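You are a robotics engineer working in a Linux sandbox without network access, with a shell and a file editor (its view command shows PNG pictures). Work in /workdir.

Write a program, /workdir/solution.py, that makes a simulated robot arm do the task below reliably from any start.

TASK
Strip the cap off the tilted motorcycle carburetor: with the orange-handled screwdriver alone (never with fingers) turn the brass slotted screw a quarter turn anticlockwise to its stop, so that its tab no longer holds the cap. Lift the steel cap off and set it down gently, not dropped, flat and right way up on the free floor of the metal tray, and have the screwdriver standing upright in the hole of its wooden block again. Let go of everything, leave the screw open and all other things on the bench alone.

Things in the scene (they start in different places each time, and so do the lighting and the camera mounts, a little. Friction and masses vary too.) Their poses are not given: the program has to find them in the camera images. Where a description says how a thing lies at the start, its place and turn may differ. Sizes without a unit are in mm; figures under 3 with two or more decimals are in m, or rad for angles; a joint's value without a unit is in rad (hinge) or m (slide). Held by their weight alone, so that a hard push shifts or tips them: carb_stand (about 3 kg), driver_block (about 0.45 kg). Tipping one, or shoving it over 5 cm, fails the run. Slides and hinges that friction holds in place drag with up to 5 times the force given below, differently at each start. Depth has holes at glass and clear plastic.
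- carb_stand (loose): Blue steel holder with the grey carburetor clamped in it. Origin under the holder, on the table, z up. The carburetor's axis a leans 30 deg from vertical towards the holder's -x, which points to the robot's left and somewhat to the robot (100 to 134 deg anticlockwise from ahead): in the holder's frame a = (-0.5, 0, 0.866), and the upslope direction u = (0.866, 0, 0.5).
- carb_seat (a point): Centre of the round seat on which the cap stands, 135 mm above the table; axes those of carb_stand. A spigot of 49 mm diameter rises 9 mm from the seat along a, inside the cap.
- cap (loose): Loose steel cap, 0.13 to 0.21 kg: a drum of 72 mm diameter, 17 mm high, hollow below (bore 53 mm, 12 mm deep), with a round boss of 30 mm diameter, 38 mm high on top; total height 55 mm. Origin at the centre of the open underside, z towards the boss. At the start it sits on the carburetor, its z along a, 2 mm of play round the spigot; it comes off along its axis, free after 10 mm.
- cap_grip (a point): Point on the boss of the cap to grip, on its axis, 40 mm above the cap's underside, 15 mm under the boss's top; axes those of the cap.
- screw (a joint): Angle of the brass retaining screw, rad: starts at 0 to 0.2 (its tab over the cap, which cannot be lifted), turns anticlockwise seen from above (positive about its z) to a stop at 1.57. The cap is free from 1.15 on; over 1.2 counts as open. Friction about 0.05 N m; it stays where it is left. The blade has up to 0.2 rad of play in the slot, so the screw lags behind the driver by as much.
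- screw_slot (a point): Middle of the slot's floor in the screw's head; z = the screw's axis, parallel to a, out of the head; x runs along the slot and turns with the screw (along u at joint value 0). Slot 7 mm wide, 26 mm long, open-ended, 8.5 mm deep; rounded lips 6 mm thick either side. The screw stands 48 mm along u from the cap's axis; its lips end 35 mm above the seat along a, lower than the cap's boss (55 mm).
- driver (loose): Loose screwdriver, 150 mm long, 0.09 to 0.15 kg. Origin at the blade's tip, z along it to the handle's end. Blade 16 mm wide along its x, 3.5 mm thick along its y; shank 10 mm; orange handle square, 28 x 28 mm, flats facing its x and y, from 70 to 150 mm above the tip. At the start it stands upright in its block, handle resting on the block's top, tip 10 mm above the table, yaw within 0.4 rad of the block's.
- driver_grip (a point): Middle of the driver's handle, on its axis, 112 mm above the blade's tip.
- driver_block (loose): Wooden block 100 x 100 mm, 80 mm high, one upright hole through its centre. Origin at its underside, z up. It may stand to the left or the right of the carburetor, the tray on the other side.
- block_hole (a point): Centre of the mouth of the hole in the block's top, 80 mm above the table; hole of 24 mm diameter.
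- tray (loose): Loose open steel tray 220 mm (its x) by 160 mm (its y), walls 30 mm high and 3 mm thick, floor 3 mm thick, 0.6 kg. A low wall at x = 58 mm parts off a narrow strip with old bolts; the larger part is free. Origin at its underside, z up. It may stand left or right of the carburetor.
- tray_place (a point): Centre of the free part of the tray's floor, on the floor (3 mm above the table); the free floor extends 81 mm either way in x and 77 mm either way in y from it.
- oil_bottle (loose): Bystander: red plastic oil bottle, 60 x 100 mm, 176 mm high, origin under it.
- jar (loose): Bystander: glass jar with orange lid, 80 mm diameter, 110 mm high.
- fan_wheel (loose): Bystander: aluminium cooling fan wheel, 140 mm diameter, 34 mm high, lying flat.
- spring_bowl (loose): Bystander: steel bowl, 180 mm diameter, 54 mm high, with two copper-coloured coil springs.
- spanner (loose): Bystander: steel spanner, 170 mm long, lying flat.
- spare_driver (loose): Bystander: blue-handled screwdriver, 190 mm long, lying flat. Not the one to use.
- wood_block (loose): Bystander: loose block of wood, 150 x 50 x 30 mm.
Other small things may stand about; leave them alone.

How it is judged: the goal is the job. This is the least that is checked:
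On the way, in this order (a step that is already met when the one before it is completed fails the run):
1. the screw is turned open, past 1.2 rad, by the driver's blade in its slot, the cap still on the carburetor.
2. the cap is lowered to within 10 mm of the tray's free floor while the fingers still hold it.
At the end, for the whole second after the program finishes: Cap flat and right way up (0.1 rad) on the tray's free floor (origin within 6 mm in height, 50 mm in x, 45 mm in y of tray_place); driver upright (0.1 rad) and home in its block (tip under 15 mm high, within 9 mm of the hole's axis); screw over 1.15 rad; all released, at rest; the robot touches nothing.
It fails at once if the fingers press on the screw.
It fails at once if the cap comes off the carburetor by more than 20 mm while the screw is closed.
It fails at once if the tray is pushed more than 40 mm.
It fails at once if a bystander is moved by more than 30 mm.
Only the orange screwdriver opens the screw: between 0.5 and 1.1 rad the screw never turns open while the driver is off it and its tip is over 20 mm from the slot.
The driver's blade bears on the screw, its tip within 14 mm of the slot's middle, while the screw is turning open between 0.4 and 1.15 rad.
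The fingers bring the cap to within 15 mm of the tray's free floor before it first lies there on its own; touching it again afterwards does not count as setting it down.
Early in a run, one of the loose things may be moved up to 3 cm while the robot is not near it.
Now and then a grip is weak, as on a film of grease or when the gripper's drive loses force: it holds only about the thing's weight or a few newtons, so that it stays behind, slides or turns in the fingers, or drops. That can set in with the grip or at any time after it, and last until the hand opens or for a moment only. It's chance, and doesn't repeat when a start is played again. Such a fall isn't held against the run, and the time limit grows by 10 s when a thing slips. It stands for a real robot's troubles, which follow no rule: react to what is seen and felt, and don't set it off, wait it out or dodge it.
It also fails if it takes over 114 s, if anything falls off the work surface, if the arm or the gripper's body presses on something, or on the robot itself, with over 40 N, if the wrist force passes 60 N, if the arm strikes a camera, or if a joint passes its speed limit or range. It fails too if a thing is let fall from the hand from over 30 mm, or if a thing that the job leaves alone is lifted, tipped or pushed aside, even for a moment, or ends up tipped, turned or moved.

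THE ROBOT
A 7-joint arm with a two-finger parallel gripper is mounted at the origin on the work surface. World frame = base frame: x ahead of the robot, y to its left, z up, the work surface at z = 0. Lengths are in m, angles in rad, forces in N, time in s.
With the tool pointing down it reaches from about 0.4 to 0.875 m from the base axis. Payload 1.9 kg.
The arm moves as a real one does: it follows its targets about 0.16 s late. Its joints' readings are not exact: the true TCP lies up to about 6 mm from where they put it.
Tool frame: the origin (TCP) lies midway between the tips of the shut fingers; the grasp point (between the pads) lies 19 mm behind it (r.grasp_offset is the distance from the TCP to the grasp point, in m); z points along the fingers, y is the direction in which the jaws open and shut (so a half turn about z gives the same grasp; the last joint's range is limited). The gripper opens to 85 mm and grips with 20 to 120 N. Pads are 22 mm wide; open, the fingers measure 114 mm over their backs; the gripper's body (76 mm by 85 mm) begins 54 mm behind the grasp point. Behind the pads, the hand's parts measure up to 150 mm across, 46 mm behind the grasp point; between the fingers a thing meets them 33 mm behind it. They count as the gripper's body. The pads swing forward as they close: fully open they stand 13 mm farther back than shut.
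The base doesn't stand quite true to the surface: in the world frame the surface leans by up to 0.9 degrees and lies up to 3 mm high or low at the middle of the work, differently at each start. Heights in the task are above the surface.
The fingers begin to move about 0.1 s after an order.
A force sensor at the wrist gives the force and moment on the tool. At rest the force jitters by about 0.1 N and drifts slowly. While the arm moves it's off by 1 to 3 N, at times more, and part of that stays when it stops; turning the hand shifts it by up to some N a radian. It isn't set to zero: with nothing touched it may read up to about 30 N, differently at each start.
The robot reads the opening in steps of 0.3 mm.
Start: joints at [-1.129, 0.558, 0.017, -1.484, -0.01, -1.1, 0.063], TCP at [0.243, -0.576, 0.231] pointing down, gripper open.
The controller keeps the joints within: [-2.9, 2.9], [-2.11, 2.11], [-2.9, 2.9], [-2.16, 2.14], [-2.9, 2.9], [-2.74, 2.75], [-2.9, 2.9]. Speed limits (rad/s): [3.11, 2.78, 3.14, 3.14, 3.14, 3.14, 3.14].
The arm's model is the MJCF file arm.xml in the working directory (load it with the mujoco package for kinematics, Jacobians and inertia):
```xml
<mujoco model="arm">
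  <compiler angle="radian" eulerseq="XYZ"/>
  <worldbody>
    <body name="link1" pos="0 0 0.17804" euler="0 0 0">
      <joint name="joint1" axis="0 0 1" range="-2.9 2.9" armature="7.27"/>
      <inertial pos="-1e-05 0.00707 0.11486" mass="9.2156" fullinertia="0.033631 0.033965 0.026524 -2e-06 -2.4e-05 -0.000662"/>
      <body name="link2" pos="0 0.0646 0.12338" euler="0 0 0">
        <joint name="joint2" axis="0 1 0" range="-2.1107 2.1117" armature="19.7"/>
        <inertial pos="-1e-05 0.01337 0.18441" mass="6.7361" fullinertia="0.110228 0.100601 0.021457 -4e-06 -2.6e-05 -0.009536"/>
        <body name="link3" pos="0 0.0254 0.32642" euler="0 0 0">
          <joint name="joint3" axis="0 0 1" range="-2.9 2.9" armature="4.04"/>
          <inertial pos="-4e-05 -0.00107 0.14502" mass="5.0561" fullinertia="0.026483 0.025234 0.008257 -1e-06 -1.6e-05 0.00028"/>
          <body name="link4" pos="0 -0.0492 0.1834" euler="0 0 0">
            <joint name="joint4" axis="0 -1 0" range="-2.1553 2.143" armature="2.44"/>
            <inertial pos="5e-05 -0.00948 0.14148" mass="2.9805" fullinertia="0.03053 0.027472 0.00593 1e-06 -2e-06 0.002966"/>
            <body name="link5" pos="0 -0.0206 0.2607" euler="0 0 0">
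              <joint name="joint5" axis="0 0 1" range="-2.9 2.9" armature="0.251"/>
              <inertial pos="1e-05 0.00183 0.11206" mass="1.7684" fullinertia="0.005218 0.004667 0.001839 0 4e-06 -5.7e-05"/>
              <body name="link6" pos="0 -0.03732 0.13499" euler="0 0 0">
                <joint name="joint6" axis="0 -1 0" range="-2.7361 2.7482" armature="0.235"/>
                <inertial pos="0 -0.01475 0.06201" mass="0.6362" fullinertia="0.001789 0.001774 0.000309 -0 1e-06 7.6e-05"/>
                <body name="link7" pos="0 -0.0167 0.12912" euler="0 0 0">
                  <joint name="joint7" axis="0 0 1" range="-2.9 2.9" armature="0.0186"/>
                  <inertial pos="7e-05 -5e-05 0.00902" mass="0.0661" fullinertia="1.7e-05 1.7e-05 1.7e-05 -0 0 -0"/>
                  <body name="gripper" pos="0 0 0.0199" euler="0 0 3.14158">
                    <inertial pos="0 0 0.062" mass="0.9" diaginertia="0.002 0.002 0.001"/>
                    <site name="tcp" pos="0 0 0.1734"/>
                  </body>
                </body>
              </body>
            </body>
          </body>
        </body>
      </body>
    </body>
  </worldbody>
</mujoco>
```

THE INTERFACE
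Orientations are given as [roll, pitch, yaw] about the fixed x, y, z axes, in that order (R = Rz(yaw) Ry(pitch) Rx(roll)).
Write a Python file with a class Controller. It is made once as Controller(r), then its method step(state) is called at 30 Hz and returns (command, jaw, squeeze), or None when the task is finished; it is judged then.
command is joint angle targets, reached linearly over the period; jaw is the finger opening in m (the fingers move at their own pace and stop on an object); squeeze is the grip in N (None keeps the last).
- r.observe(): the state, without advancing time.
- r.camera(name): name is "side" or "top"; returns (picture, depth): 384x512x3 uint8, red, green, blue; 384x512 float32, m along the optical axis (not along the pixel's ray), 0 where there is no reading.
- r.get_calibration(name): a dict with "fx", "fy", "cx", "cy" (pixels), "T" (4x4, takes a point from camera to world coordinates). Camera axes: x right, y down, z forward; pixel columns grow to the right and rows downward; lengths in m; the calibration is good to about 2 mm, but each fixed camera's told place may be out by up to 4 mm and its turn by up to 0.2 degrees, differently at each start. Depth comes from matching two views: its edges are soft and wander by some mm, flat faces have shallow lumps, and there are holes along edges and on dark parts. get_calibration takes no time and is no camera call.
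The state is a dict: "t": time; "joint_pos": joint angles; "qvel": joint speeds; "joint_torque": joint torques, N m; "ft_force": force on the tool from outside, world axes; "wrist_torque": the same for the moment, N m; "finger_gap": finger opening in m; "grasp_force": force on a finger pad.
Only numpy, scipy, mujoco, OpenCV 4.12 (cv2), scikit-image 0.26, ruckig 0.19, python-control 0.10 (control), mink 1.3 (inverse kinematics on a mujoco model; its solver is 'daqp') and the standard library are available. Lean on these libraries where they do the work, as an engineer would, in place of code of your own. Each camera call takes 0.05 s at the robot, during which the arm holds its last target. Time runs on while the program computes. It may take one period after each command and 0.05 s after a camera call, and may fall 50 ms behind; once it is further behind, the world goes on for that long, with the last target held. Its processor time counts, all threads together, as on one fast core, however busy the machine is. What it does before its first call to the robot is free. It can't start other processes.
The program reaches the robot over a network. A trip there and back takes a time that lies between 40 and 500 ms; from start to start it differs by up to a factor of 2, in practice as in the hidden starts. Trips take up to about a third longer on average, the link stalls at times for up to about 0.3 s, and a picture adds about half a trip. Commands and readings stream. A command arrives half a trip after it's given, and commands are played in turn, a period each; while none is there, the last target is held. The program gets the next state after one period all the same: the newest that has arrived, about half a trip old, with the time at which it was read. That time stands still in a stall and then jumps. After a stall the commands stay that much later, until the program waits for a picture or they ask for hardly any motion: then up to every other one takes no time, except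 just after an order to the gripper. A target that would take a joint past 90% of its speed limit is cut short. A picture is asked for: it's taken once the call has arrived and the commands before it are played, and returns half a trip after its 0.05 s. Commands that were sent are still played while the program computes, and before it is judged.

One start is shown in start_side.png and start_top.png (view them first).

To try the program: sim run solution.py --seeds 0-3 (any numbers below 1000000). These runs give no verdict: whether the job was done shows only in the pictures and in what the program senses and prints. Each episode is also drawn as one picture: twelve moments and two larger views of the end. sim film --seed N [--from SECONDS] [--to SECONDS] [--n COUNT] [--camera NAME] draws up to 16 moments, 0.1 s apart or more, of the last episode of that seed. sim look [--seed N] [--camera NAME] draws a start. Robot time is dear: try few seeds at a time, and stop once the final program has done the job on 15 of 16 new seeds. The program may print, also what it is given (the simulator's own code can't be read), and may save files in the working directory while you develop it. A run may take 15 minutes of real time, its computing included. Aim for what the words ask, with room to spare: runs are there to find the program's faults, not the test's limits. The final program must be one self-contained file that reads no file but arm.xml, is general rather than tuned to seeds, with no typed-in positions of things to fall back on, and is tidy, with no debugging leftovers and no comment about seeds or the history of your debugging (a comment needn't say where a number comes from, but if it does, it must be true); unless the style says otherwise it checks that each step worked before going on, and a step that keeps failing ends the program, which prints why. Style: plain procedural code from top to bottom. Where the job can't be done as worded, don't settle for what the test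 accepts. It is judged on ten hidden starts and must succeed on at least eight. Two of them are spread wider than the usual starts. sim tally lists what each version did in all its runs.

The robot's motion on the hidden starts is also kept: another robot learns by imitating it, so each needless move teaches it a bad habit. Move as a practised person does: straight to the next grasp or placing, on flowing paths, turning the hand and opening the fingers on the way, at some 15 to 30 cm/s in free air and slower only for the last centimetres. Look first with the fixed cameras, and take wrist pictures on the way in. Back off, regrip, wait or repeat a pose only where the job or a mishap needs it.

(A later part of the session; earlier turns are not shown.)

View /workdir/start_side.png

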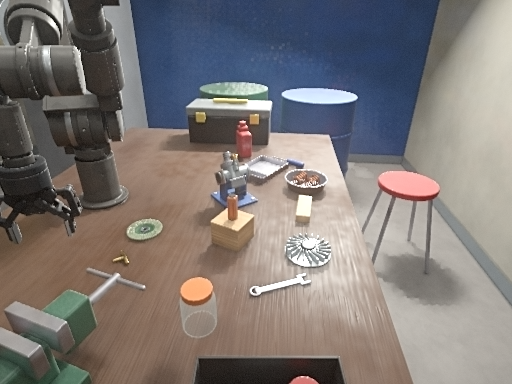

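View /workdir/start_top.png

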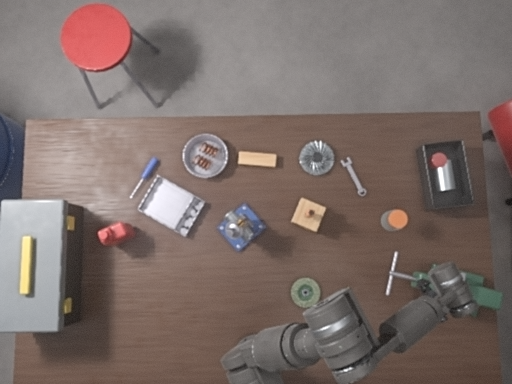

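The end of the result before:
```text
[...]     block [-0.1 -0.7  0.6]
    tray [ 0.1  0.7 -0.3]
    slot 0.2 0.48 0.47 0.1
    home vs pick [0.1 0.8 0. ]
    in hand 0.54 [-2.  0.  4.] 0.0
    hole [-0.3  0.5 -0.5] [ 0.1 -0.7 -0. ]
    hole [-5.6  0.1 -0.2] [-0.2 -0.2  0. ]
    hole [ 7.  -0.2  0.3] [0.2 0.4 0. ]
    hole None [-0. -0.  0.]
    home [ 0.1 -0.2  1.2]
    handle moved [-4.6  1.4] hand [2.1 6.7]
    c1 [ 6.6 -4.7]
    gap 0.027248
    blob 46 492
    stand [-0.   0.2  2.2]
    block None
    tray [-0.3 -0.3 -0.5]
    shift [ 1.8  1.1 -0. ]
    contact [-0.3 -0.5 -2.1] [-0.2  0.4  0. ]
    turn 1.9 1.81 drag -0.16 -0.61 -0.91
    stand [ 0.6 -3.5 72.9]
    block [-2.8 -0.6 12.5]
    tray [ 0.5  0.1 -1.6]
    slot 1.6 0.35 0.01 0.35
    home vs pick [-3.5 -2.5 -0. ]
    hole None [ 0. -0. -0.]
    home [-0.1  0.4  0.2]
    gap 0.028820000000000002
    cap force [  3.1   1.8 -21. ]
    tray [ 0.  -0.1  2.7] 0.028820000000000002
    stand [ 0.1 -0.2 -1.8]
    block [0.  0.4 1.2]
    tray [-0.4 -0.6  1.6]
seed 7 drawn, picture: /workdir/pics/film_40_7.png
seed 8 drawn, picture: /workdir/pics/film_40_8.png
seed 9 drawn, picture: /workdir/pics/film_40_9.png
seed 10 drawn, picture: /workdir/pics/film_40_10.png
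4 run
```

```bash
cd /workdir && wc work.py && cat work.py | head -520
```

```bash
cd /workdir && sed -n '521,1400p' work.py
```

```text
  965  5604 42783 work.py
"""Open the carburetor's screw with the screwdriver, put the driver back and lay the cap in the tray.

The job is a generator that yields once per control period; read it from job() at the bottom.
Poses of things are (x, y, yaw) as the top camera sees them. The camera and the arm disagree by
some millimetres: that offset is measured on the driver's handle and again by touch at the screw.
"""
from types import SimpleNamespace

import cv2
import mink
import mujoco
import numpy as np
import ruckig
from scipy.ndimage import label, map_coordinates
from scipy.optimize import least_squares
from scipy.spatial.transform import Rotation

DT = 1 / 30
UP = np.array([0.0, 0.0, 1.0])

# The part of the bench that is searched, and the outlines that are searched for.
BENCH_X, BENCH_Y, BENCH_MIDDLE, CELL = (0.22, 0.90), (-0.62, 0.62), 0.55, 0.004
PLATE = SimpleNamespace(size=(0.150, 0.130), height=0.010, top=0.21)
BLOCK = SimpleNamespace(size=(0.100, 0.100), height=0.080, top=0.18)
TRAY = SimpleNamespace(size=(0.220, 0.160), height=0.030, top=0.07)

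# Shapes.
SEAT_X, SEAT_HEIGHT, SPIGOT_HEIGHT, LEAN = -0.0195, 0.135, 0.009, np.radians(30)
SCREW_FROM_CAP, SLOT_FLOOR = 0.048, 0.0265
SLOT_DEPTH, SLOT_PLAY, LIP_TOP = 0.0085, 0.00175, 0.0065
SCREW_START, SCREW_STOP, SCREW_LAG = 0.1, 1.57, 0.3
HANDLE_WIDTH, HANDLE_START, TIP_AT_HOME = 0.028, 0.070, 0.010
BOSS_WIDTH, TRAY_FLOOR, TRAY_PLACE_X = 0.030, 0.003, -0.026
SENSOR_TO_TCP = 0.193
HAND_BAND, HAND_RADIUS = (0.138, 0.168), 0.0375  # the gripper's round base, behind the TCP
BLOB_ALONG = 0.124  # where on the handle's upper face its blurred colour centres

# Where and how things are held and moved.
DRIVER_GRIP, CAP_GRIP = 0.122, 0.043
LIGHT, MEDIUM, FIRM = 20.0, 45.0, 70.0
FAST, NEAR, CREEP, GENTLE = 0.27, 0.10, 0.005, 0.0025
STICKING = np.array([7.5, 8.5, 8.0, 13.0, 8.0, 10.0, 0.0]) / 1000  # rad a reversing joint lags before it moves
GIVE = 0.0003  # m/s of sideways yielding per N
TRIES = 5

bot = SimpleNamespace()
scene = SimpleNamespace()


class Mishap(Exception):
    """A step went wrong and may be tried again."""


class Stop(Exception):
    """The job cannot go on; the message says why."""


def unit(vector):
    return vector / np.linalg.norm(vector)


def turn(axis, angle):
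    return Rotation.from_rotvec(axis * angle).as_matrix()


def across(vector, axis):
    return vector - axis * (vector @ axis)


# ---------------------------------------------------------------- cameras

def look(name):
    rgb, depth = bot.r.camera(name)
    cal = bot.r.get_calibration(name)
    pose = np.array(cal["T"])
    view = SimpleNamespace(rgb=rgb.astype(np.float32), focal=np.array([cal["fx"], cal["fy"]]),
                           centre=np.array([cal["cx"], cal["cy"]]), rot=pose[:3, :3], eye=pose[:3, 3])
    rows, cols = np.indices(depth.shape)
    rays = np.stack([(cols - cal["cx"]) / cal["fx"], (rows - cal["cy"]) / cal["fy"], np.ones(depth.shape)], -1)
    view.points = view.eye + (rays * np.where(depth > 0, depth, np.nan)[..., None]) @ view.rot.T
    view.plane = fit_plane(view.points[::3, ::3].reshape(-1, 3))
    view.tall = view.points[..., 2] - plane_terms(view.points) @ view.plane
    return view


def plane_terms(points):
    return np.stack([points[..., 0] - BENCH_MIDDLE, points[..., 1], np.ones(points.shape[:-1])], -1)


def fit_plane(points):
    """The table's two slopes and its level."""
    points = points[(abs(points[:, 0] - BENCH_MIDDLE) < 0.3) & (abs(points[:, 1]) < 0.55) & (abs(points[:, 2]) < 0.03)]
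    terms, keep = plane_terms(points), np.ones(len(points), bool)
    for _ in range(5):
        plane = np.linalg.lstsq(terms[keep], points[keep, 2], rcond=None)[0]
        miss = points[:, 2] - terms @ plane
        keep = abs(miss) < 2 * miss[keep].std()
    return plane


def on_table(xy, height):
    """The point that stands `height` over the table at xy."""
    z = plane_terms(xy)[..., :2] @ scene.slope
    return np.concatenate([xy, z[..., None]], -1) + height * scene.up


def placed(pose, local):
    return pose[:2] + np.asarray(local) @ turn(UP, pose[2])[:2, :2].T


def heading(yaw):
    return unit(across(np.array([np.cos(yaw), np.sin(yaw), 0.0]), scene.up))


def sample(view, image, points, order=1):
    local = (points - view.eye) @ view.rot
    pixels = local[..., :2] / local[..., 2:] * view.focal + view.centre
    return map_coordinates(image, [pixels[..., 1], pixels[..., 0]], order=order, mode="nearest")


def warmth(view):
    """Positive on the brown table, near zero on steel, negative on blue paint."""
    return (view.rgb[..., 0] - view.rgb[..., 2]) / (view.rgb.sum(-1) + 30)


def orangeness(view):
    red, green, blue = np.moveaxis(view.rgb, -1, 0)
    return np.minimum(red - green, 2 * (green - blue))


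def hidden(view, shape):
    """Pixels covered by something taller than the shape, such as the arm."""
    return cv2.dilate((view.tall > shape.top + 0.03).astype(np.float32), np.ones((9, 9)))


def search_outline(view, shape, likeness, xs, ys, yaws):
    """The pose at which the shape's rim is most alike inside and least alike outside."""
    grid = on_table(np.stack(np.meshgrid(xs, ys, indexing="ij"), -1), shape.height)
    seen = 1 - sample(view, hidden(view, shape), grid)
    flat = (sample(view, likeness, grid) - 0.3).astype(np.float32) * seen
    reach = int((np.hypot(*shape.size) / 2 + 0.015) / CELL)
    dx, dy = np.mgrid[-reach:reach + 1, -reach:reach + 1] * CELL
    best, pose = -np.inf, None
    for yaw in yaws:
        beyond = np.maximum(abs(dx * np.cos(yaw) + dy * np.sin(yaw)) - shape.size[0] / 2,
                            abs(dy * np.cos(yaw) - dx * np.sin(yaw)) - shape.size[1] / 2)
        inner, outer = (beyond < 0) & (beyond > -0.025), (beyond > 0) & (beyond < 0.012)
        score = cv2.filter2D(flat, -1, inner / inner.sum() - outer / outer.sum(), borderType=cv2.BORDER_CONSTANT)
        i, j = np.unravel_index(score.argmax(), score.shape)
        if score[i, j] > best:
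            best, pose = score[i, j], np.array([xs[i], ys[j], yaw])
    return pose, best


def refine_outline(view, shape, image, pose):
    """Slide the outline onto the image's steepest fall. Also gives the number of well-seen sides."""
    along, half = np.linspace(-0.42, 0.42, 14), np.full(14, 0.5)
    points = np.vstack([np.c_[half, along], np.c_[-half, along], np.c_[along, half], np.c_[along, -half]]) * shape.size
    normals = np.repeat([[1, 0], [-1, 0], [0, 1], [0, -1]], 14, 0)
    steps = np.arange(-0.012, 0.0121, 0.0005)[:, None]
    seen = sample(view, hidden(view, shape), on_table(placed(pose, points), shape.height)) < 0.5
    if seen.sum() < 14:
        return pose, 0
    for _ in range(2):
        probes = points[:, None] + steps * normals[:, None]
        inside, outside = (sample(view, image, on_table(placed(pose, probes + step * normals[:, None]), shape.height))
                           for step in (-0.003, 0.003))
        strength = (inside - outside).max(1)
        weight = np.clip(inside - outside - 0.7 * strength[:, None], 0, None)[..., None] + 1e-9
        edges = placed(pose, (probes * weight).sum(1) / weight.sum(1))
        good = seen & (strength > 0.5 * np.percentile(strength[seen], 70))

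        def misfit(p):  # p[3] allows for blur, which swells the outline
            return (((edges - p[:2]) @ turn(UP, p[2])[:2, :2] - points) * normals).sum(1) - p[3]

        fit = least_squares(lambda p: np.r_[misfit(p)[good], 0.2 * (p[3] - 0.003)], [*pose, 0.003],
                            loss="soft_l1", f_scale=0.0007)
        pose = fit.x[:3]
    fits = good & (abs(misfit(fit.x)) < 0.003)
    return pose, int((fits.reshape(4, -1).sum(1) >= 4).sum())


def locate(view, shape, near=None):
    """Pose of the holder's plate, the block or the tray, anywhere or near a known pose; None if not seen."""
    if shape is PLATE:
        edge = -warmth(view)
        likeness = np.clip((edge - 0.01) / 0.05, 0, 1)
    elif shape is BLOCK:
        red, edge, blue = np.moveaxis(view.rgb, -1, 0)
        likeness = np.clip((edge - blue) / (red + edge + blue + 30) / 0.06, 0, 1)
        likeness *= ~(view.tall < 0.045) & (edge > 0.7 * red)
    else:
        edge = -warmth(view)
        likeness = np.clip((0.06 - abs(edge)) / 0.03, 0, 1) * (view.tall < 0.06)
    if near is None:
        xs, ys = np.arange(*BENCH_X, CELL), np.arange(*BENCH_Y, CELL)
        yaws = np.radians(np.arange(-45, 45, 9) if shape is BLOCK else np.arange(-180, 0, 7))
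    else:
        span = np.hypot(*shape.size) / 2 + 0.06
        xs, ys = (np.arange(middle - span, middle + span, CELL) for middle in near[:2])
        yaws = near[2] + np.radians(np.arange(-18, 19, 6))
    pose, score = search_outline(view, shape, likeness, xs, ys, yaws)
    pose, sides = refine_outline(view, shape, edge, pose)
    return pose if score > 0.2 and sides >= 3 else None


def shading(view, pose, height, xs, ys):
    local = np.stack(np.meshgrid(xs, ys, indexing="ij"), -1)
    return np.log(sample(view, view.rgb[..., 1], on_table(placed(pose, local), height)) + 1)


def survey():
    """Find the table, the holder, the block and the tray, and tell their like-looking sides apart."""
    top, side = look("top"), look("side")
    scene.slope = (top.plane[:2] + side.plane[:2]) / 2
    scene.up = unit(np.r_[-scene.slope, 1.0])
    scene.stand, scene.block, scene.tray = (locate(top, shape) for shape in (PLATE, BLOCK, TRAY))
    if scene.stand is None or scene.block is None or scene.tray is None:
        return False
    # The block's grain runs along its x.
    span = np.arange(-0.04, 0.041, 0.002)
    wood = shading(top, scene.block, BLOCK.height, span, span)
    along, crosswise = (np.percentile(abs(change), 40) for change in np.gradient(wood))
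    if along > 1.1 * crosswise:
        scene.block[2] -= np.copysign(np.pi / 2, scene.block[2])
    # The bolts lie at the tray's +x end.
    ends = [abs(np.diff(shading(top, scene.tray, TRAY_FLOOR, end * np.linspace(0.068, 0.098, 12),
                                np.linspace(-0.06, 0.06, 40)))).mean() for end in (1, -1)]
    if ends[1] > ends[0]:
        scene.tray[2] += np.pi
    scene.first_side, scene.handle_seen = side, standing_handle(side, scene.block[:2])
    return scene.handle_seen is not None


def follow_things(top):
    """Take over the new place of whatever has been moved."""
    for name, shape in (("stand", PLATE), ("block", BLOCK), ("tray", TRAY)):
        old = getattr(scene, name)
        new = locate(top, shape, old)
        print(name, None if new is None else np.round((new - old) * 1000, 1))  #DBG
        if new is not None:
            setattr(scene, name, new)
            scene.block_fresh |= shape is BLOCK


def upright_axis(side, mask, radius):
    """The xy of an upright round thing, from the points on its near side; None if there are too few."""
    if mask.sum() < 8:
        return None
    points = side.points[mask][:, :2]
    sight = unit(points.mean(0) - side.eye[:2])
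    sideways = np.array([-sight[1], sight[0]])
    depth = points @ sight
    front = np.percentile(depth, 30)
    return sight * (front + radius) + sideways * (points[depth < front + 0.025] @ sideways).mean()


def standing_handle(side, xy):
    """Where the side camera sees a handle standing near xy, or None."""
    near = np.linalg.norm(side.points[..., :2] - xy, axis=-1) < 0.07
    return upright_axis(side, near & (abs(side.tall - 0.127) < 0.022) & (orangeness(side) > 10), HANDLE_WIDTH / 2)


def hand_seen(side, tcp):
    """Where the side camera sees the upright hand that the arm puts at `tcp`, or None."""
    local = side.points - tcp
    band = (np.linalg.norm(local[..., :2], axis=-1) < 0.08) & (local[..., 2] > HAND_BAND[0]) & (local[..., 2] < HAND_BAND[1])
    base = upright_axis(side, band, HAND_RADIUS)
    return None if base is None else base - np.mean(HAND_BAND) * scene.up[:2]


def handle_shift(top, tip, rot):
    """How far, square to the driver, the top camera sees its handle from where the arm puts it, or None."""
    middle = tip + rot @ [np.copysign(HANDLE_WIDTH / 2, (top.eye - tip) @ rot[:, 0]), 0.0, -BLOB_ALONG]
    steps = np.arange(-0.045, 0.0451, 0.001)
    shifts = steps[:, None, None] * rot[:, 0] + steps[None, :, None] * rot[:, 1]
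    orange = sample(top, orangeness(top), middle + shifts)
    distance = np.linalg.norm(shifts, axis=-1)
    peak = np.unravel_index((orange * (distance < 0.022)).argmax(), orange.shape)
    blobs = label(orange > 0.7 * orange[peak])[0]
    weight = ((orange - 0.7 * orange[peak]) * (blobs == blobs[peak]))[..., None]
    shift = (shifts * weight).sum((0, 1)) / weight.sum()
    print('blob', round(orange[peak]), (blobs == blobs[peak]).sum())  #DBG
    return shift if orange[peak] > 28 and np.linalg.norm(shift) < 0.02 else None


def driver_in_hand(side, point, rot):
    """The driver's tip (x, z from `point`) and swivel between the pads, from its shank and handle."""
    xs, zs = np.arange(-0.13, 0.1301, 0.002), np.arange(-0.14, 0.0801, 0.002)
    plane = point + xs[:, None, None] * rot[:, 0] + zs[None, :, None] * rot[:, 2]
    change = abs(side.rgb - scene.first_side.rgb).mean(-1)
    changed = np.clip(sample(side, change, plane) / 35, 0, 1)
    orange = np.clip(sample(side, orangeness(side), plane) / 60, 0, 1)
    dx, dz = np.mgrid[-40:41, -40:41] * 0.002
    best, found = -np.inf, None
    for swivel in np.radians(np.arange(-60, 60.1, 1.5)):
        along, off = dx * np.sin(swivel) + dz * np.cos(swivel), dx * np.cos(swivel) - dz * np.sin(swivel)
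        score = 0
        for image, start, end, half in ((changed, 0.004, HANDLE_START, 0.004), (orange, -0.026, 0.0, 0.012)):
            inner = np.clip((half - abs(off)) / 0.002 + 0.5, 0, 1) * ((along > start) & (along < end))
            outer = (abs(off) < half + 0.012) & (along > start) & (along < end + 0.010)
            outer &= (abs(off) > half + 0.004) | (along > end + 0.002)
            score += cv2.filter2D(image, -1, inner / inner.sum() - outer / outer.sum())
        # The handle's lower end must lie on a line through the pads.
        px, pz = xs[:, None], zs[None, :] + DRIVER_GRIP
        gripped = abs(px * np.cos(swivel) - pz * np.sin(swivel)) < 0.03
        score[~gripped | (abs(px * np.sin(swivel) + pz * np.cos(swivel) - 0.06) > 0.045)] = -np.inf
        i, j = np.unravel_index(score.argmax(), score.shape)
        if score[i, j] > best:
            best = score[i, j]
            found = np.array([xs[i] + HANDLE_START * np.sin(swivel), 0, zs[j] + HANDLE_START * np.cos(swivel)]), swivel
    print('in hand', round(best, 2), np.round(found[0] * 1000, 1), np.round(np.degrees(found[1]), 1))  #DBG
    return found if best > 0.4 else None


def carb_frame():
    """The seat's centre, the carburetor's axis and the upslope direction."""
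    level = heading(scene.stand[2])
    axis = np.cos(LEAN) * scene.up - np.sin(LEAN) * level
    upslope = np.cos(LEAN) * level + np.sin(LEAN) * scene.up
    return on_table(placed(scene.stand, [SEAT_X, 0.0]), SEAT_HEIGHT), axis, upslope


def fallen_cap(side, near):
    """Where the side camera sees the cap standing upright within reach of `near`, or None."""
    came_nearer = ~(np.linalg.norm(side.points - scene.first_side.points, axis=-1) < 0.015)
    new = came_nearer & (np.linalg.norm(side.points[..., :2] - near[:2], axis=-1) < 0.15) & (side.tall < 0.1)
    new &= np.linalg.norm(side.points[..., :2] - scene.stand[:2], axis=-1) > 0.11
    blobs, count = label(new & (side.tall > 0.035))
    if count == 0:
        return None
    boss = blobs == 1 + np.bincount(blobs.ravel())[1:].argmax()
    xy = upright_axis(side, boss, BOSS_WIDTH / 2)
    if xy is None:
        return None
    print('fallen', xy, side.tall[boss].max(), np.percentile(np.linalg.norm(side.points[boss][:, :2] - xy, axis=1), 70))  #DBG
    slim = np.percentile(np.linalg.norm(side.points[boss][:, :2] - xy, axis=1), 70) < 0.022
    return xy if slim and 0.045 < side.tall[boss].max() < 0.068 else None


def screw_angle(top):
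    """The screw's angle from its slot, a dark line between two bright lips; None if it is not plain to see."""
    seat, axis, upslope = carb_frame()
    head = seat + SCREW_FROM_CAP * upslope + (SLOT_FLOOR + 0.006) * axis
    shade = np.log(top.rgb[..., :2].sum(-1) + 20)
    angles, scores = np.arange(-0.3, 1.9, 0.05), []
    for angle in angles:
        along = turn(axis, angle) @ upslope
        lines = head + np.arange(-0.009, 0.0091, 0.0005)[:, None, None] * np.cross(axis, along)
        profile = sample(top, shade, lines + np.linspace(-0.009, 0.009, 10)[:, None] * along).mean(1)
        scores.append(((profile[:-26] + profile[26:]) / 2 - profile[13:-13]).max())
    print('slot', round(angles[np.argmax(scores)], 2), round(max(scores), 2), round(scores[8], 2), round(scores[37], 2))  #DBG
    plain = max(scores) > 0.17 and sample(top, hidden(top, PLATE), head[None])[0] < 0.5
    return angles[np.argmax(scores)] if plain else None


def passes_carb(start, end, within):
    """Whether the straight way from start to end leads close by the carburetor."""
    line = np.linspace(start[:2], end[:2], 30)
    return np.linalg.norm(line - scene.stand[:2], axis=1).min() < within


# ---------------------------------------------------------------- arm

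def load_arm():
    bot.model = mujoco.MjModel.from_xml_path("arm.xml")
    bot.data = mujoco.MjData(bot.model)
    bot.config = mink.Configuration(bot.model)
    bot.reach = mink.FrameTask("tcp", "site", position_cost=1.0, orientation_cost=0.3, lm_damping=1e-3)
    bot.posture = mink.PostureTask(bot.model, cost=[1e-4, 1e-4, 3e-3, 1e-4, 1e-4, 1e-4, 1e-4])
    bot.limits = [mink.ConfigurationLimit(bot.model, min_distance_from_limits=0.04)]


def tool_pose(q):
    bot.data.qpos[:] = q
    mujoco.mj_kinematics(bot.model, bot.data)
    return bot.data.site_xpos[0].copy(), bot.data.site_xmat[0].reshape(3, 3).copy()


def solve_ik(pos, rot, rounds, limits):
    """Joint angles for a tool pose, from the present targets, with the elbow kept up."""
    bot.config.update(bot.q)
    bot.reach.set_target(mink.SE3.from_rotation_and_translation(mink.SO3.from_matrix(rot), pos))
    for _ in range(rounds):
        bot.posture.set_target(bot.config.q * [1, 1, 0.98, 1, 1, 1, 1])
        step = mink.solve_ik(bot.config, [bot.reach, bot.posture], 1.0, "daqp", 1e-8, limits=limits)
        bot.config.integrate_inplace(step / max(1.0, abs(step).max() / 0.3), 1.0)
    return bot.config.q.copy()


def command(point, rot):
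    """Aim the working point (bot.tool, in the tool frame) at `point`."""
    bot.last_pos, bot.last_rot = bot.pos, bot.rot
    bot.pos, bot.rot = point - rot @ bot.tool, rot
    bot.q = solve_ik(bot.pos, rot, 3, bot.limits)


def turn_back(direction):
    """The tool is about to go back the way it came: lead the joints, so that none of them is left sticking."""
    change = solve_ik(bot.pos + 0.01 * direction, bot.rot, 3, bot.limits) - bot.q
    bot.lead, bot.lead_age = 0.7 * STICKING * np.sign(change) * (abs(change) > 0.002), 0.0


def joint_targets():
    bot.lead_age += DT
    return bot.q + bot.lead * min(1.0, np.exp((0.2 - bot.lead_age) / 0.25))


def aimed():
    return bot.pos + bot.rot @ bot.tool


def reached():
    pos, rot = tool_pose(bot.state["joint_pos"])
    return pos + rot @ bot.tool


def hand_rot(axis, x):
    """The hand pointing against `axis`, its jaws shutting square to `x`."""
    x = unit(across(x, axis))
    return np.column_stack([x, np.cross(x, axis), -axis])


def nearest_grasp(point, axis, x, spare=0.0):
    """Of the two like grasps, the one nearer for the last joint that leaves it `spare` rad to turn."""
    def cost(rot):
        wrist = solve_ik(point - rot @ bot.tool, rot, 20, [])[6]
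        return abs(wrist - bot.q[6]) + 10 * (not spare - 2.7 < wrist < 2.7)
    return min((hand_rot(axis, x), hand_rot(axis, -x)), key=cost)


def timing(length, angle, speed):
    """Jerk-limited progress from 0 to 1 over one leg."""
    length, angle, vigour = max(length, 1e-4), max(angle, 1e-4), min(1.0, 0.25 + speed / FAST)
    plan, path = ruckig.InputParameter(1), ruckig.Trajectory(1)
    plan.target_position = [1.0]
    plan.max_velocity = [min(speed / length, 0.95 / angle)]
    plan.max_acceleration = [vigour * min(0.7 / length, 3.0 / angle)]
    plan.max_jerk = [vigour * min(3.5 / length, 15.0 / angle)]
    ruckig.Ruckig(1).calculate(plan, path)
    return path


def route(*legs):
    """Poses, one per period, along legs (point, rot, speed) that overlap so as to round the corners."""
    origin = point, rot = aimed(), bot.rot
    parts, clock, last = [], 0.0, 0.0
    for goal, goal_rot, speed in legs:
        twist = Rotation.from_matrix(goal_rot @ rot.T).as_rotvec()
        path = timing(np.linalg.norm(goal - point), np.linalg.norm(twist), speed)
        start = clock - min(0.55, 0.6 * last, 0.6 * path.duration)
        parts.append((start, path, goal - point, twist))
        clock, last, point, rot = start + path.duration, path.duration, goal, goal_rot
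    for t in np.arange(DT, clock + DT, DT):
        point, rot = origin
        for start, path, shift, twist in parts:
            done = path.at_time(np.clip(t - start, 0, path.duration))[0][0]
            point, rot = point + done * shift, turn(twist, done) @ rot
        yield point, rot


def brake():
    shift, twist = bot.pos - bot.last_pos, Rotation.from_matrix(bot.rot @ bot.last_rot.T).as_rotvec()
    for share in np.linspace(0.85, 0, 7):
        rot = turn(twist, share) @ bot.rot
        command(bot.pos + share * shift + rot @ bot.tool, rot)
        yield


def move(*legs, unless=lambda: False):
    """Follow the legs; if `unless` comes true, brake and give False."""
    for point, rot in route(*legs):
        if unless():
            yield from brake()
            return False
        command(point, rot)
        yield
    return True


def wait(seconds):
    for _ in range(round(seconds / DT)):
        yield


def settle(within=0.003):
    """Let the arm catch up with its target."""
    for _ in range(30):
        if np.linalg.norm(reached() - aimed()) < within:
            return
        yield


def tare():
    bot.zero = bot.state["ft_force"].copy(), bot.state["wrist_torque"].copy()


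def force():
    return bot.state["ft_force"] - bot.zero[0]


def twisting():
    """The torque that opposes an anticlockwise turn of the tool."""
    return (bot.state["wrist_torque"] - bot.zero[1]) @ bot.rot[:, 2]


def side_force():
    """Force across the tool at the working point, from the moment, which drifts far less than the force."""
    return np.cross(bot.state["wrist_torque"] - bot.zero[1], bot.rot[:, 2]) / (SENSOR_TO_TCP + bot.tool[2])


def give_way(slack):
    """One period's step that eases a side force of over `slack` N.

    Joint friction holds the arm for a while, so the target is kept from running far ahead of it.
    """
    size = np.linalg.norm(side_force())
    direction = side_force() / max(size, 1e-6)
    if (aimed() - reached()) @ direction > 0.0025:
        return np.zeros(3)
```

```text
    return direction * np.clip(size - slack, 0, 12) * GIVE * DT


def press(direction, distance, speed=CREEP, limit=3.0, yielding=False):
    """Creep on until the tool bears on something; gives the point of contact, or None."""
    start = aimed()
    while (reached() - start) @ direction < distance and (aimed() - start) @ direction < distance + 0.008:
        if -force() @ direction > limit + yielding * np.linalg.norm(side_force()):
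            contact = reached()
            command(aimed() + direction * ((contact - aimed()) @ direction), bot.rot)
            return contact
        if bot.fresh:
            command(aimed() + direction * speed * DT + yielding * give_way(0.5), bot.rot)
        yield
    return None


# ---------------------------------------------------------------- fingers

def grip(width, squeeze):
    """Shut the fingers; true once they bear firmly on something of this width."""
    bot.jaw, bot.squeeze = 0.0, squeeze
    for _ in range(45):
        yield
        if not weak():
            break
    bot.gripping, bot.slipped = True, weak()
    print('gap', bot.state['finger_gap'])  #DBG
    return holds(width) and not weak()


def release(opening):
    bot.jaw, bot.gripping = opening, False
    for _ in range(45):
        yield
        if bot.state["finger_gap"] > 0.037:
            return
    raise Stop("the fingers do not open")


def holds(width):
    return abs(bot.state["finger_gap"] - width) < 0.003


def empty():
    return bot.state["finger_gap"] < 0.015


def weak():
    return bot.state["grasp_force"] < 0.8 * bot.squeeze


# ---------------------------------------------------------------- the driver

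def pick_driver():
    bot.tool = np.array([0.0, 0.0, DRIVER_GRIP - bot.r.grasp_offset])
    up, home = scene.up, on_table(scene.block[:2], TIP_AT_HOME)
    rot = nearest_grasp(home, up, heading(scene.block[2] + scene.driver_turned))
    bot.jaw, bot.squeeze = 0.064, LIGHT
    over, legs = home + 0.085 * up, []
    if scene.pick and (aimed() - home) @ up < 0.05:
        legs = [(aimed() - 0.075 * bot.rot[:, 2], bot.rot, 0.2)]
    elif passes_carb(aimed(), over, 0.16):
        legs = [(over + 0.05 * up, rot, FAST)]
    yield from move(*legs, (over, rot, FAST))
    yield from wait(0.15)
    side = look("side")
    tcp = tool_pose(bot.r.observe()["joint_pos"])[0]
    handle, hand = standing_handle(side, scene.block[:2]), hand_seen(side, tcp)
    if handle is None:
        raise Stop("the driver is not standing in its block")
    moved = handle - scene.handle_seen
    print('handle moved', np.round(moved * 1000, 1), 'hand', np.round((hand - tcp[:2]) * 1000, 1))  #DBG
    if np.linalg.norm(moved) > 0.009 and not scene.pick:
        scene.block[:2] += moved
    # Seeing hand and handle in one picture leaves out the errors of both camera and arm.
    scene.side_offset = handle - scene.block[:2] if hand is None else hand - tcp[:2]
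    home = on_table(handle - scene.side_offset - 0.127 * up[:2], TIP_AT_HOME)
    if not scene.pick:
        scene.block_offset = scene.block[:2] - home[:2]
    print('c1', np.round((scene.block[:2] - home[:2]) * 1000, 1))  #DBG
    # The pads close while they slide down the handle, which turns it square to them.
    for point, rot in route((home + 0.045 * up, rot, NEAR), (home + 0.025 * up, rot, NEAR), (home, rot, 0.025)):
        command(point, rot)
        bot.jaw = np.interp((point - home) @ up, [0.003, 0.022, 0.036], [HANDLE_WIDTH + 0.0007, 0.038, 0.064])
        yield
    scene.pick, scene.block_fresh = SimpleNamespace(home=home, rot=rot), False
    yield from wait(0.1)
    if not (yield from grip(HANDLE_WIDTH, FIRM)):
        raise Mishap("no firm, square grip on the driver")


def slot_pose():
    """The slot's floor as the camera has it, the screw's axis and the slot's direction."""
    seat, axis, upslope = carb_frame()
    return seat + SCREW_FROM_CAP * upslope + SLOT_FLOOR * axis, axis, turn(axis, scene.screw) @ upslope


def carry_to_screw():
    """Bring the blade over the screw and measure the driver against the carburetor."""
    slot, axis, along = slot_pose()
    rot = nearest_grasp(slot, axis, along, spare=1.9)
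    over = slot + 0.036 * axis
    lifted = aimed() + scene.up * ((over - aimed()) @ scene.up - 0.03)
    turn_back(scene.up)
    yield from move((aimed() + 0.05 * scene.up, bot.rot, 0.15), (lifted, bot.rot, FAST),
                    (over + 0.02 * axis, rot, FAST), (over, rot, NEAR), unless=lambda: bot.slipped)
    if bot.slipped:
        raise Mishap("the grip on the driver gave way")
    yield from wait(0.2)
    top = look("top")
    pos, rot = tool_pose(bot.r.observe()["joint_pos"])
    shift = handle_shift(top, pos + rot @ bot.tool, rot)
    follow_things(top)
    if shift is None:
        bot.slipped = True
        raise Mishap("the driver does not sit in the hand as it should")
    print('shift', np.round(shift @ rot * 1000, 1))  #DBG
    scene.offset = shift


def lower_blade(goal, rot, depth):
    """From over the lips, creep down on `goal` to `depth` below it; gives the point of contact, or None."""
    axis = -rot[:, 2]
    again = (aimed() - goal) @ axis < 0.02
    if again:
        turn_back(axis)
        yield from move((aimed() + axis * ((goal - aimed()) @ axis + 0.02), rot, 0.03))
    yield from move((goal + 0.017 * axis, rot, NEAR), (goal + 0.0125 * axis, rot, 0.03))
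    if again:
        yield from wait(0.6)
    tare()
    contact = yield from press(-axis, 0.0125 + depth, yielding=True)
    print('contact', None if contact is None else np.round((contact - goal) @ rot * 1000, 1), np.round(side_force() @ rot, 1))  #DBG
    if empty():
        raise Mishap("the driver has left the hand")
    return contact


def insert_blade():
    """Seat the blade on the slot's floor, feeling for the slot if it meets a lip. Gives the point of contact."""
    slot, axis, along = slot_pose()
    slot = slot - scene.offset
    rot = hand_rot(axis, along * np.sign(along @ bot.rot[:, 0]))
    contact = yield from lower_blade(slot, rot, 0.008)
    if contact is None:
        raise Mishap("the blade misses the screw")
    height = (contact - slot) @ axis
    if height < scene.lips_above:
        scene.lips_above = height - 0.002  # should the screw not turn, this was a lip after all
        return contact
    # It is as deep beside a lip as in the slot, but only the slot has a second wall.
    way, floor = rot[:, 1] * np.copysign(1, side_force() @ rot[:, 1]), height - SLOT_DEPTH
    second = yield from lower_blade(slot + LIP_TOP * way, rot, -floor - 0.006)
    if second is None:
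        wall = yield from press(way, 0.005, limit=2.0)
        print('wall', None if wall is None else np.round((wall - slot) @ rot * 1000, 1))  #DBG
        if wall is None:
            contact = yield from lower_blade(slot - LIP_TOP * way, rot, 0.004 - floor)
        else:
            yield from move((aimed() - SLOT_PLAY * way, rot, 0.02))
            contact = yield from press(-axis, 0.010, yielding=True)
    elif (second - slot) @ axis > height + 0.004:  # that was the lip, so the first was the floor
        floor, contact = height, (yield from lower_blade(slot, rot, 0.008))
    else:
        scene.driver_turned = np.pi / 2 - scene.driver_turned
        raise Mishap("the blade lies across the slot")
    if contact is None or (contact - slot) @ axis > floor + 0.004:
        raise Mishap("the blade does not find the slot")
    return contact


def turn_screw():
    """Turn until the stop is felt, letting the slot guide the blade."""
    axis, start = -bot.rot[:, 2], bot.rot
    expected = SCREW_STOP + SCREW_LAG - scene.screw
    angle, turned, rate, torques = 0.0, 0.0, 0.0, [0.0] * 20
    while angle < expected + 0.35 and twisting() < 0.8:
        if turned > expected - 0.2 and twisting() - np.median(torques[-20:-5]) > 0.08:
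            break
        if bot.fresh:
            ease = np.clip(2.0 - np.linalg.norm(side_force()) / 6, 0.3, 1)
            rate = min(rate + 1.0 * DT, np.clip(2.0 * (expected - angle), 0.18, 0.6 * ease))
            angle += rate * DT
            command(aimed() + give_way(1.5), turn(axis, rate * DT) @ bot.rot)
            torques.append(twisting())
        yield
        turned = Rotation.from_matrix(tool_pose(bot.state["joint_pos"])[1] @ start.T).as_rotvec() @ axis
    loaded = twisting()
    # Ease the blade off the slot's walls; the torque falls only if it was still driving the screw.
    yield from move((aimed(), turn(axis, turned - 0.16) @ start, NEAR))
    for _ in range(12):
        if loaded - twisting() > 0.04:
            break
        yield
    print('turn', round(angle, 2), round(turned, 2), 'drag', round(np.median(torques), 2), round(loaded, 2), round(twisting(), 2))  #DBG
    if loaded - twisting() > 0.04 and turned > expected - 0.25:
        scene.screw = SCREW_STOP
    if weak() and not empty():
        # The driver stands in the slot and leans on the lower pad, so it can be gripped afresh here.
        yield from release(0.04)
        yield from grip(HANDLE_WIDTH, FIRM)
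        bot.slipped = True


def enter_hole():
    """Carry the driver over the block and start the blade in the hole. Gives the pose at home."""
    up, rot, axis = scene.up, scene.pick.rot, -bot.rot[:, 2]
    hover = scene.pick.home + (0.18 if bot.slipped else 0.095) * up
    legs = []
    if np.linalg.norm(aimed() - slot_pose()[0]) < 0.05:
        clear = aimed() + 0.05 * axis
        turn_back(axis)
        legs = [(aimed() + 0.012 * axis, bot.rot, 0.03), (clear, bot.rot, 0.15),
                (hover + up * ((clear - hover) @ up - 0.03), rot, FAST)]
    known = bot.slipped
    if not (yield from move(*legs, (hover, rot, FAST), unless=lambda: empty() or bot.slipped != known)):
        return None if empty() else (yield from enter_hole())
    top = look("top")
    follow_things(top)
    angle = screw_angle(top)
    if angle is not None:
        scene.screw = SCREW_STOP if angle > 1.3 else max(angle, SCREW_START)
    home = on_table(scene.block[:2] - scene.block_offset, TIP_AT_HOME) if scene.block_fresh else scene.pick.home
    print('home vs pick', np.round((home - scene.pick.home) @ rot * 1000, 1))  #DBG
    mouth = home + (BLOCK.height - TIP_AT_HOME) * up
    x, y = rot[:, 0] * np.sign(rot[:2, 0] @ home[:2]), rot[:, 1]
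    steps = [0 * x, -0.006 * x, 0.006 * x, 0.008 * y, -0.008 * y, -0.012 * x, 0.012 * x]
    above, below, measured = 0.003, 0.003, False
    while steps:
        if bot.slipped and not measured:
            yield from move((home + 0.18 * up, rot, 0.2))
            yield from settle()
            seen = None if empty() else driver_in_hand(look("side"), aimed() + np.r_[scene.side_offset, 0.0], rot)
            if seen is not None:
                bot.tool, rot = bot.tool + seen[0], turn(y, -seen[1]) @ rot
                steps = [0 * x] + [step for step in steps if step.any()]
            above, below, measured = 0.011, 0.011, True
        goal = mouth + steps.pop(0)
        yield from move((goal + (above + 0.006) * up, rot, NEAR), (goal + above * up, rot, 0.03))
        if bot.slipped:
            yield from settle(0.002)
        tare()
        # The limit is low because a weakly held driver pushes with little more than its weight.
        contact = yield from press(-up, above + below, 0.004, limit=1.7, yielding=True)
        print('hole', None if contact is None else np.round((contact - mouth) * 1000, 1), np.round(side_force(), 1))  #DBG
        if empty():
            return None
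        if contact is None:
            return home + across(aimed() - home, up), rot
        height = (contact - mouth) @ up
        above, below, bot.slipped = height + 0.003, 0.003 - height, True
        yield from move((aimed() + 0.008 * up, rot, 0.03))
    raise Stop("the blade does not find the hole in the block")


def return_driver():
    """Put the driver back in its block, however it now sits in the hand."""
    up, pose, contact = scene.up, (scene.pick.home, scene.pick.rot), None
    if empty():
        pose = None
    elif np.linalg.norm(across(aimed() - pose[0], up)) > 0.01 or (aimed() - pose[0]) @ up > 0.06:
        pose = yield from enter_hole()
    if pose is not None:
        home, rot = pose
        doubt = 0.012 if bot.slipped and not weak() else 0.002
        legs = [(home + (doubt + 0.005) * up, rot, 0.05 if bot.slipped else NEAR)] * int((aimed() - home) @ up > doubt + 0.005)
        yield from move(*legs, (home + doubt * up, rot, 0.02), unless=empty)
        tare()
        if not weak():
            contact = yield from press(-up, doubt + 0.01, GENTLE)
        print('home', None if contact is None else np.round((contact - home) * 1000, 1))  #DBG
    yield from release(0.06)
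    if contact is None and scene.screw == SCREW_STOP:
        yield from move((aimed() - 0.075 * bot.rot[:, 2], bot.rot, 0.2))
        yield from wait(0.2)
        if standing_handle(look("side"), scene.block[:2]) is None:
            raise Stop("the driver has fallen")


def open_screw():
    """Fetch the driver, open the screw and put the driver back."""
    for _ in range(TRIES):
        try:
            yield from pick_driver()
            yield from carry_to_screw()
            contact = yield from insert_blade()
            scene.offset = slot_pose()[0] - contact
            yield from turn_screw()
        except Mishap as mishap:
            print(mishap)
        yield from return_driver()
        if scene.screw == SCREW_STOP:
            return
    raise Stop("the screw could not be opened")


# ---------------------------------------------------------------- the cap

def pick_cap():
    """Grip the boss and draw the cap off its spigot."""
    bot.tool = np.array([0.0, 0.0, CAP_GRIP - bot.r.grasp_offset])
    seat, axis, upslope = carb_frame()
    seat = seat - scene.offset
    rot = nearest_grasp(seat, axis, upslope)
    legs, bot.jaw = [], 0.055
    if np.linalg.norm(aimed() - seat) > 0.02:
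        over = seat + 0.075 * axis
        lifted = aimed() + scene.up * max((over - aimed()) @ scene.up, 0.0)
        legs = [(lifted, bot.rot, 0.2), (over + 0.015 * axis, rot, FAST), (seat + 0.02 * axis, rot, 0.15)]
    yield from move(*legs, (seat, rot, 0.06))
    yield from wait(0.1)
    tare()
    if not (yield from grip(BOSS_WIDTH, MEDIUM)):
        raise Mishap("no firm grip on the cap")
    print('cap force', np.round(force() @ rot, 1))  #DBG
    # Drawn a little downslope, the cap's rim clears the screw's head.
    way = unit(axis - 0.15 * upslope)
    turn_back(way)
    while (reached() - seat) @ axis < 0.007:
        lift, caught = (aimed() - seat) @ way, force() @ axis < -10
        if caught or bot.slipped and lift < SPIGOT_HEIGHT:
            yield from move((seat + way * min(lift, 0.004), rot, 0.02))
            yield from wait(0.6)
            yield from press(-way, (aimed() - seat) @ way, GENTLE)
            raise Mishap("the cap does not come off" if caught else "the grip on the cap gave way")
        if bot.fresh:
            command(aimed() + way * 0.012 * DT, rot)
        yield
    clear = aimed() + 0.035 * axis - 0.005 * upslope
    passes_screw = across(tray_place() - clear, scene.up) @ upslope > -0.05
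    return clear + 0.045 * scene.up * passes_screw


def pick_fallen_cap():
    """Pick the cap up from where it has dropped. Gives the point to lift it to."""
    up, dropped_at = scene.up, scene.cap_dropped_at
    level = hand_rot(up, bot.rot[:, 0])
    yield from move((aimed() + up * max(0.2 - aimed()[2], 0.0), level, 0.2))
    yield from wait(0.2)
    xy = fallen_cap(look("side"), dropped_at)
    if xy is None:
        return None
    base = on_table(xy - scene.side_offset, TRAY_FLOOR / 2)
    rot = nearest_grasp(base, up, np.r_[base[:2] - scene.stand[:2], 0.0])
    bot.jaw = 0.07
    yield from move((base + 0.2 * up, rot, FAST), (base + 0.03 * up, rot, 0.2), (base, rot, 0.05))
    yield from wait(0.1)
    if not (yield from grip(BOSS_WIDTH, MEDIUM)):
        raise Mishap("no firm grip on the fallen cap")
    turn_back(up)
    return base + up * (0.22 if passes_carb(base, tray_place(), 0.13) else 0.07)


def tray_place():
    return on_table(placed(scene.tray, [TRAY_PLACE_X, 0.0]), TRAY_FLOOR) - across(scene.offset, scene.up)


def place_cap(clear):
    """Carry the cap by way of `clear` and lower it until the tray's floor is felt."""
    up, place = scene.up, tray_place()
    level = hand_rot(up, bot.rot[:, 0])
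    over = place + up * ((clear - place) @ up - 0.02)
    spare, contact = 0.0, None
    for point, rot in route((clear, bot.rot, 0.15), (over, level, FAST),
                            (place + 0.012 * up, level, 0.2), (place + 0.005 * up, level, 0.02)):
        if empty():
            yield from brake()
            break
        if bot.slipped:  # the cap may hang lower now, so keep higher
            spare = min(spare + 0.05 * DT, 0.025)
        command(point + spare * up, rot)
        yield
    tare()
    if not empty():
        contact = yield from press(-up, spare + 0.017, 0.004 if spare else GENTLE, limit=1.7)
    if contact is not None and (contact - place) @ up > 0.007:  # press a tilted cap flat
        yield from wait(0.5)
        yield from press(-up, (contact - place) @ up - 0.003, GENTLE, limit=12.0)
    print('tray', None if contact is None else np.round((contact - place) * 1000, 1), bot.state['finger_gap'])  #DBG
    if empty():
        scene.cap_dropped_at = reached()
        raise Mishap("the cap has left the hand")
    if contact is None and not weak():
        raise Stop("the tray's floor is not where it should be")
    yield from release(0.055)
    yield from move((aimed() + 0.07 * up, level, 0.2))


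def move_cap():
    scene.cap_dropped_at = None
    for _ in range(TRIES):
        try:
            clear = None
            if scene.cap_dropped_at is not None:
                clear = yield from pick_fallen_cap()
                if clear is None and np.linalg.norm(scene.cap_dropped_at[:2] - scene.stand[:2]) > 0.1:
                    raise Stop("the cap has fallen and is not to be seen standing upright")
            if clear is None:
                clear = yield from pick_cap()
            yield from place_cap(clear)
            return
        except Mishap as mishap:
            print(mishap)
            yield from release(0.055)
    raise Stop("the cap could not be moved")


# ---------------------------------------------------------------- the job

def job():
    scene.screw, scene.lips_above, scene.driver_turned = SCREW_START, 0.006, 0.0
    scene.pick, scene.block_fresh = None, False
    if not any(survey() for _ in range(TRIES)):
        raise Stop("the holder, the block, the driver or the tray is not to be seen")
    print(np.round(scene.stand, 3), np.round(scene.block, 3), np.round(scene.tray, 3))  #DBG
    yield from open_screw()
    yield from move_cap()
    _old = scene.stand.copy(); yield from wait(.3); follow_things(look("top")); look("side")  #DBG


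class Controller:
    def __init__(self, r):
        load_arm()
        bot.r, bot.state = r, r.observe()
        bot.q = np.array(bot.state["joint_pos"])
        bot.lead, bot.lead_age = np.zeros(7), 0.0
        bot.pos, bot.rot = tool_pose(bot.q)
        bot.jaw, bot.squeeze = 0.085, LIGHT
        bot.gripping = bot.slipped = False
        tare()
        self.script = job()

    def step(self, state):
        bot.fresh, bot.state = state["t"] > bot.state["t"], state
        if bot.gripping and weak() and not bot.slipped: print('WEAK', state['t'], state['grasp_force'])  #DBG
        bot.slipped |= bot.gripping and weak()
        try:
            next(self.script)
        except StopIteration:
            return None
        except Stop as reason:
            print("Stopped:", reason)
            return None
        return joint_targets(), bot.jaw, bot.squeeze
```

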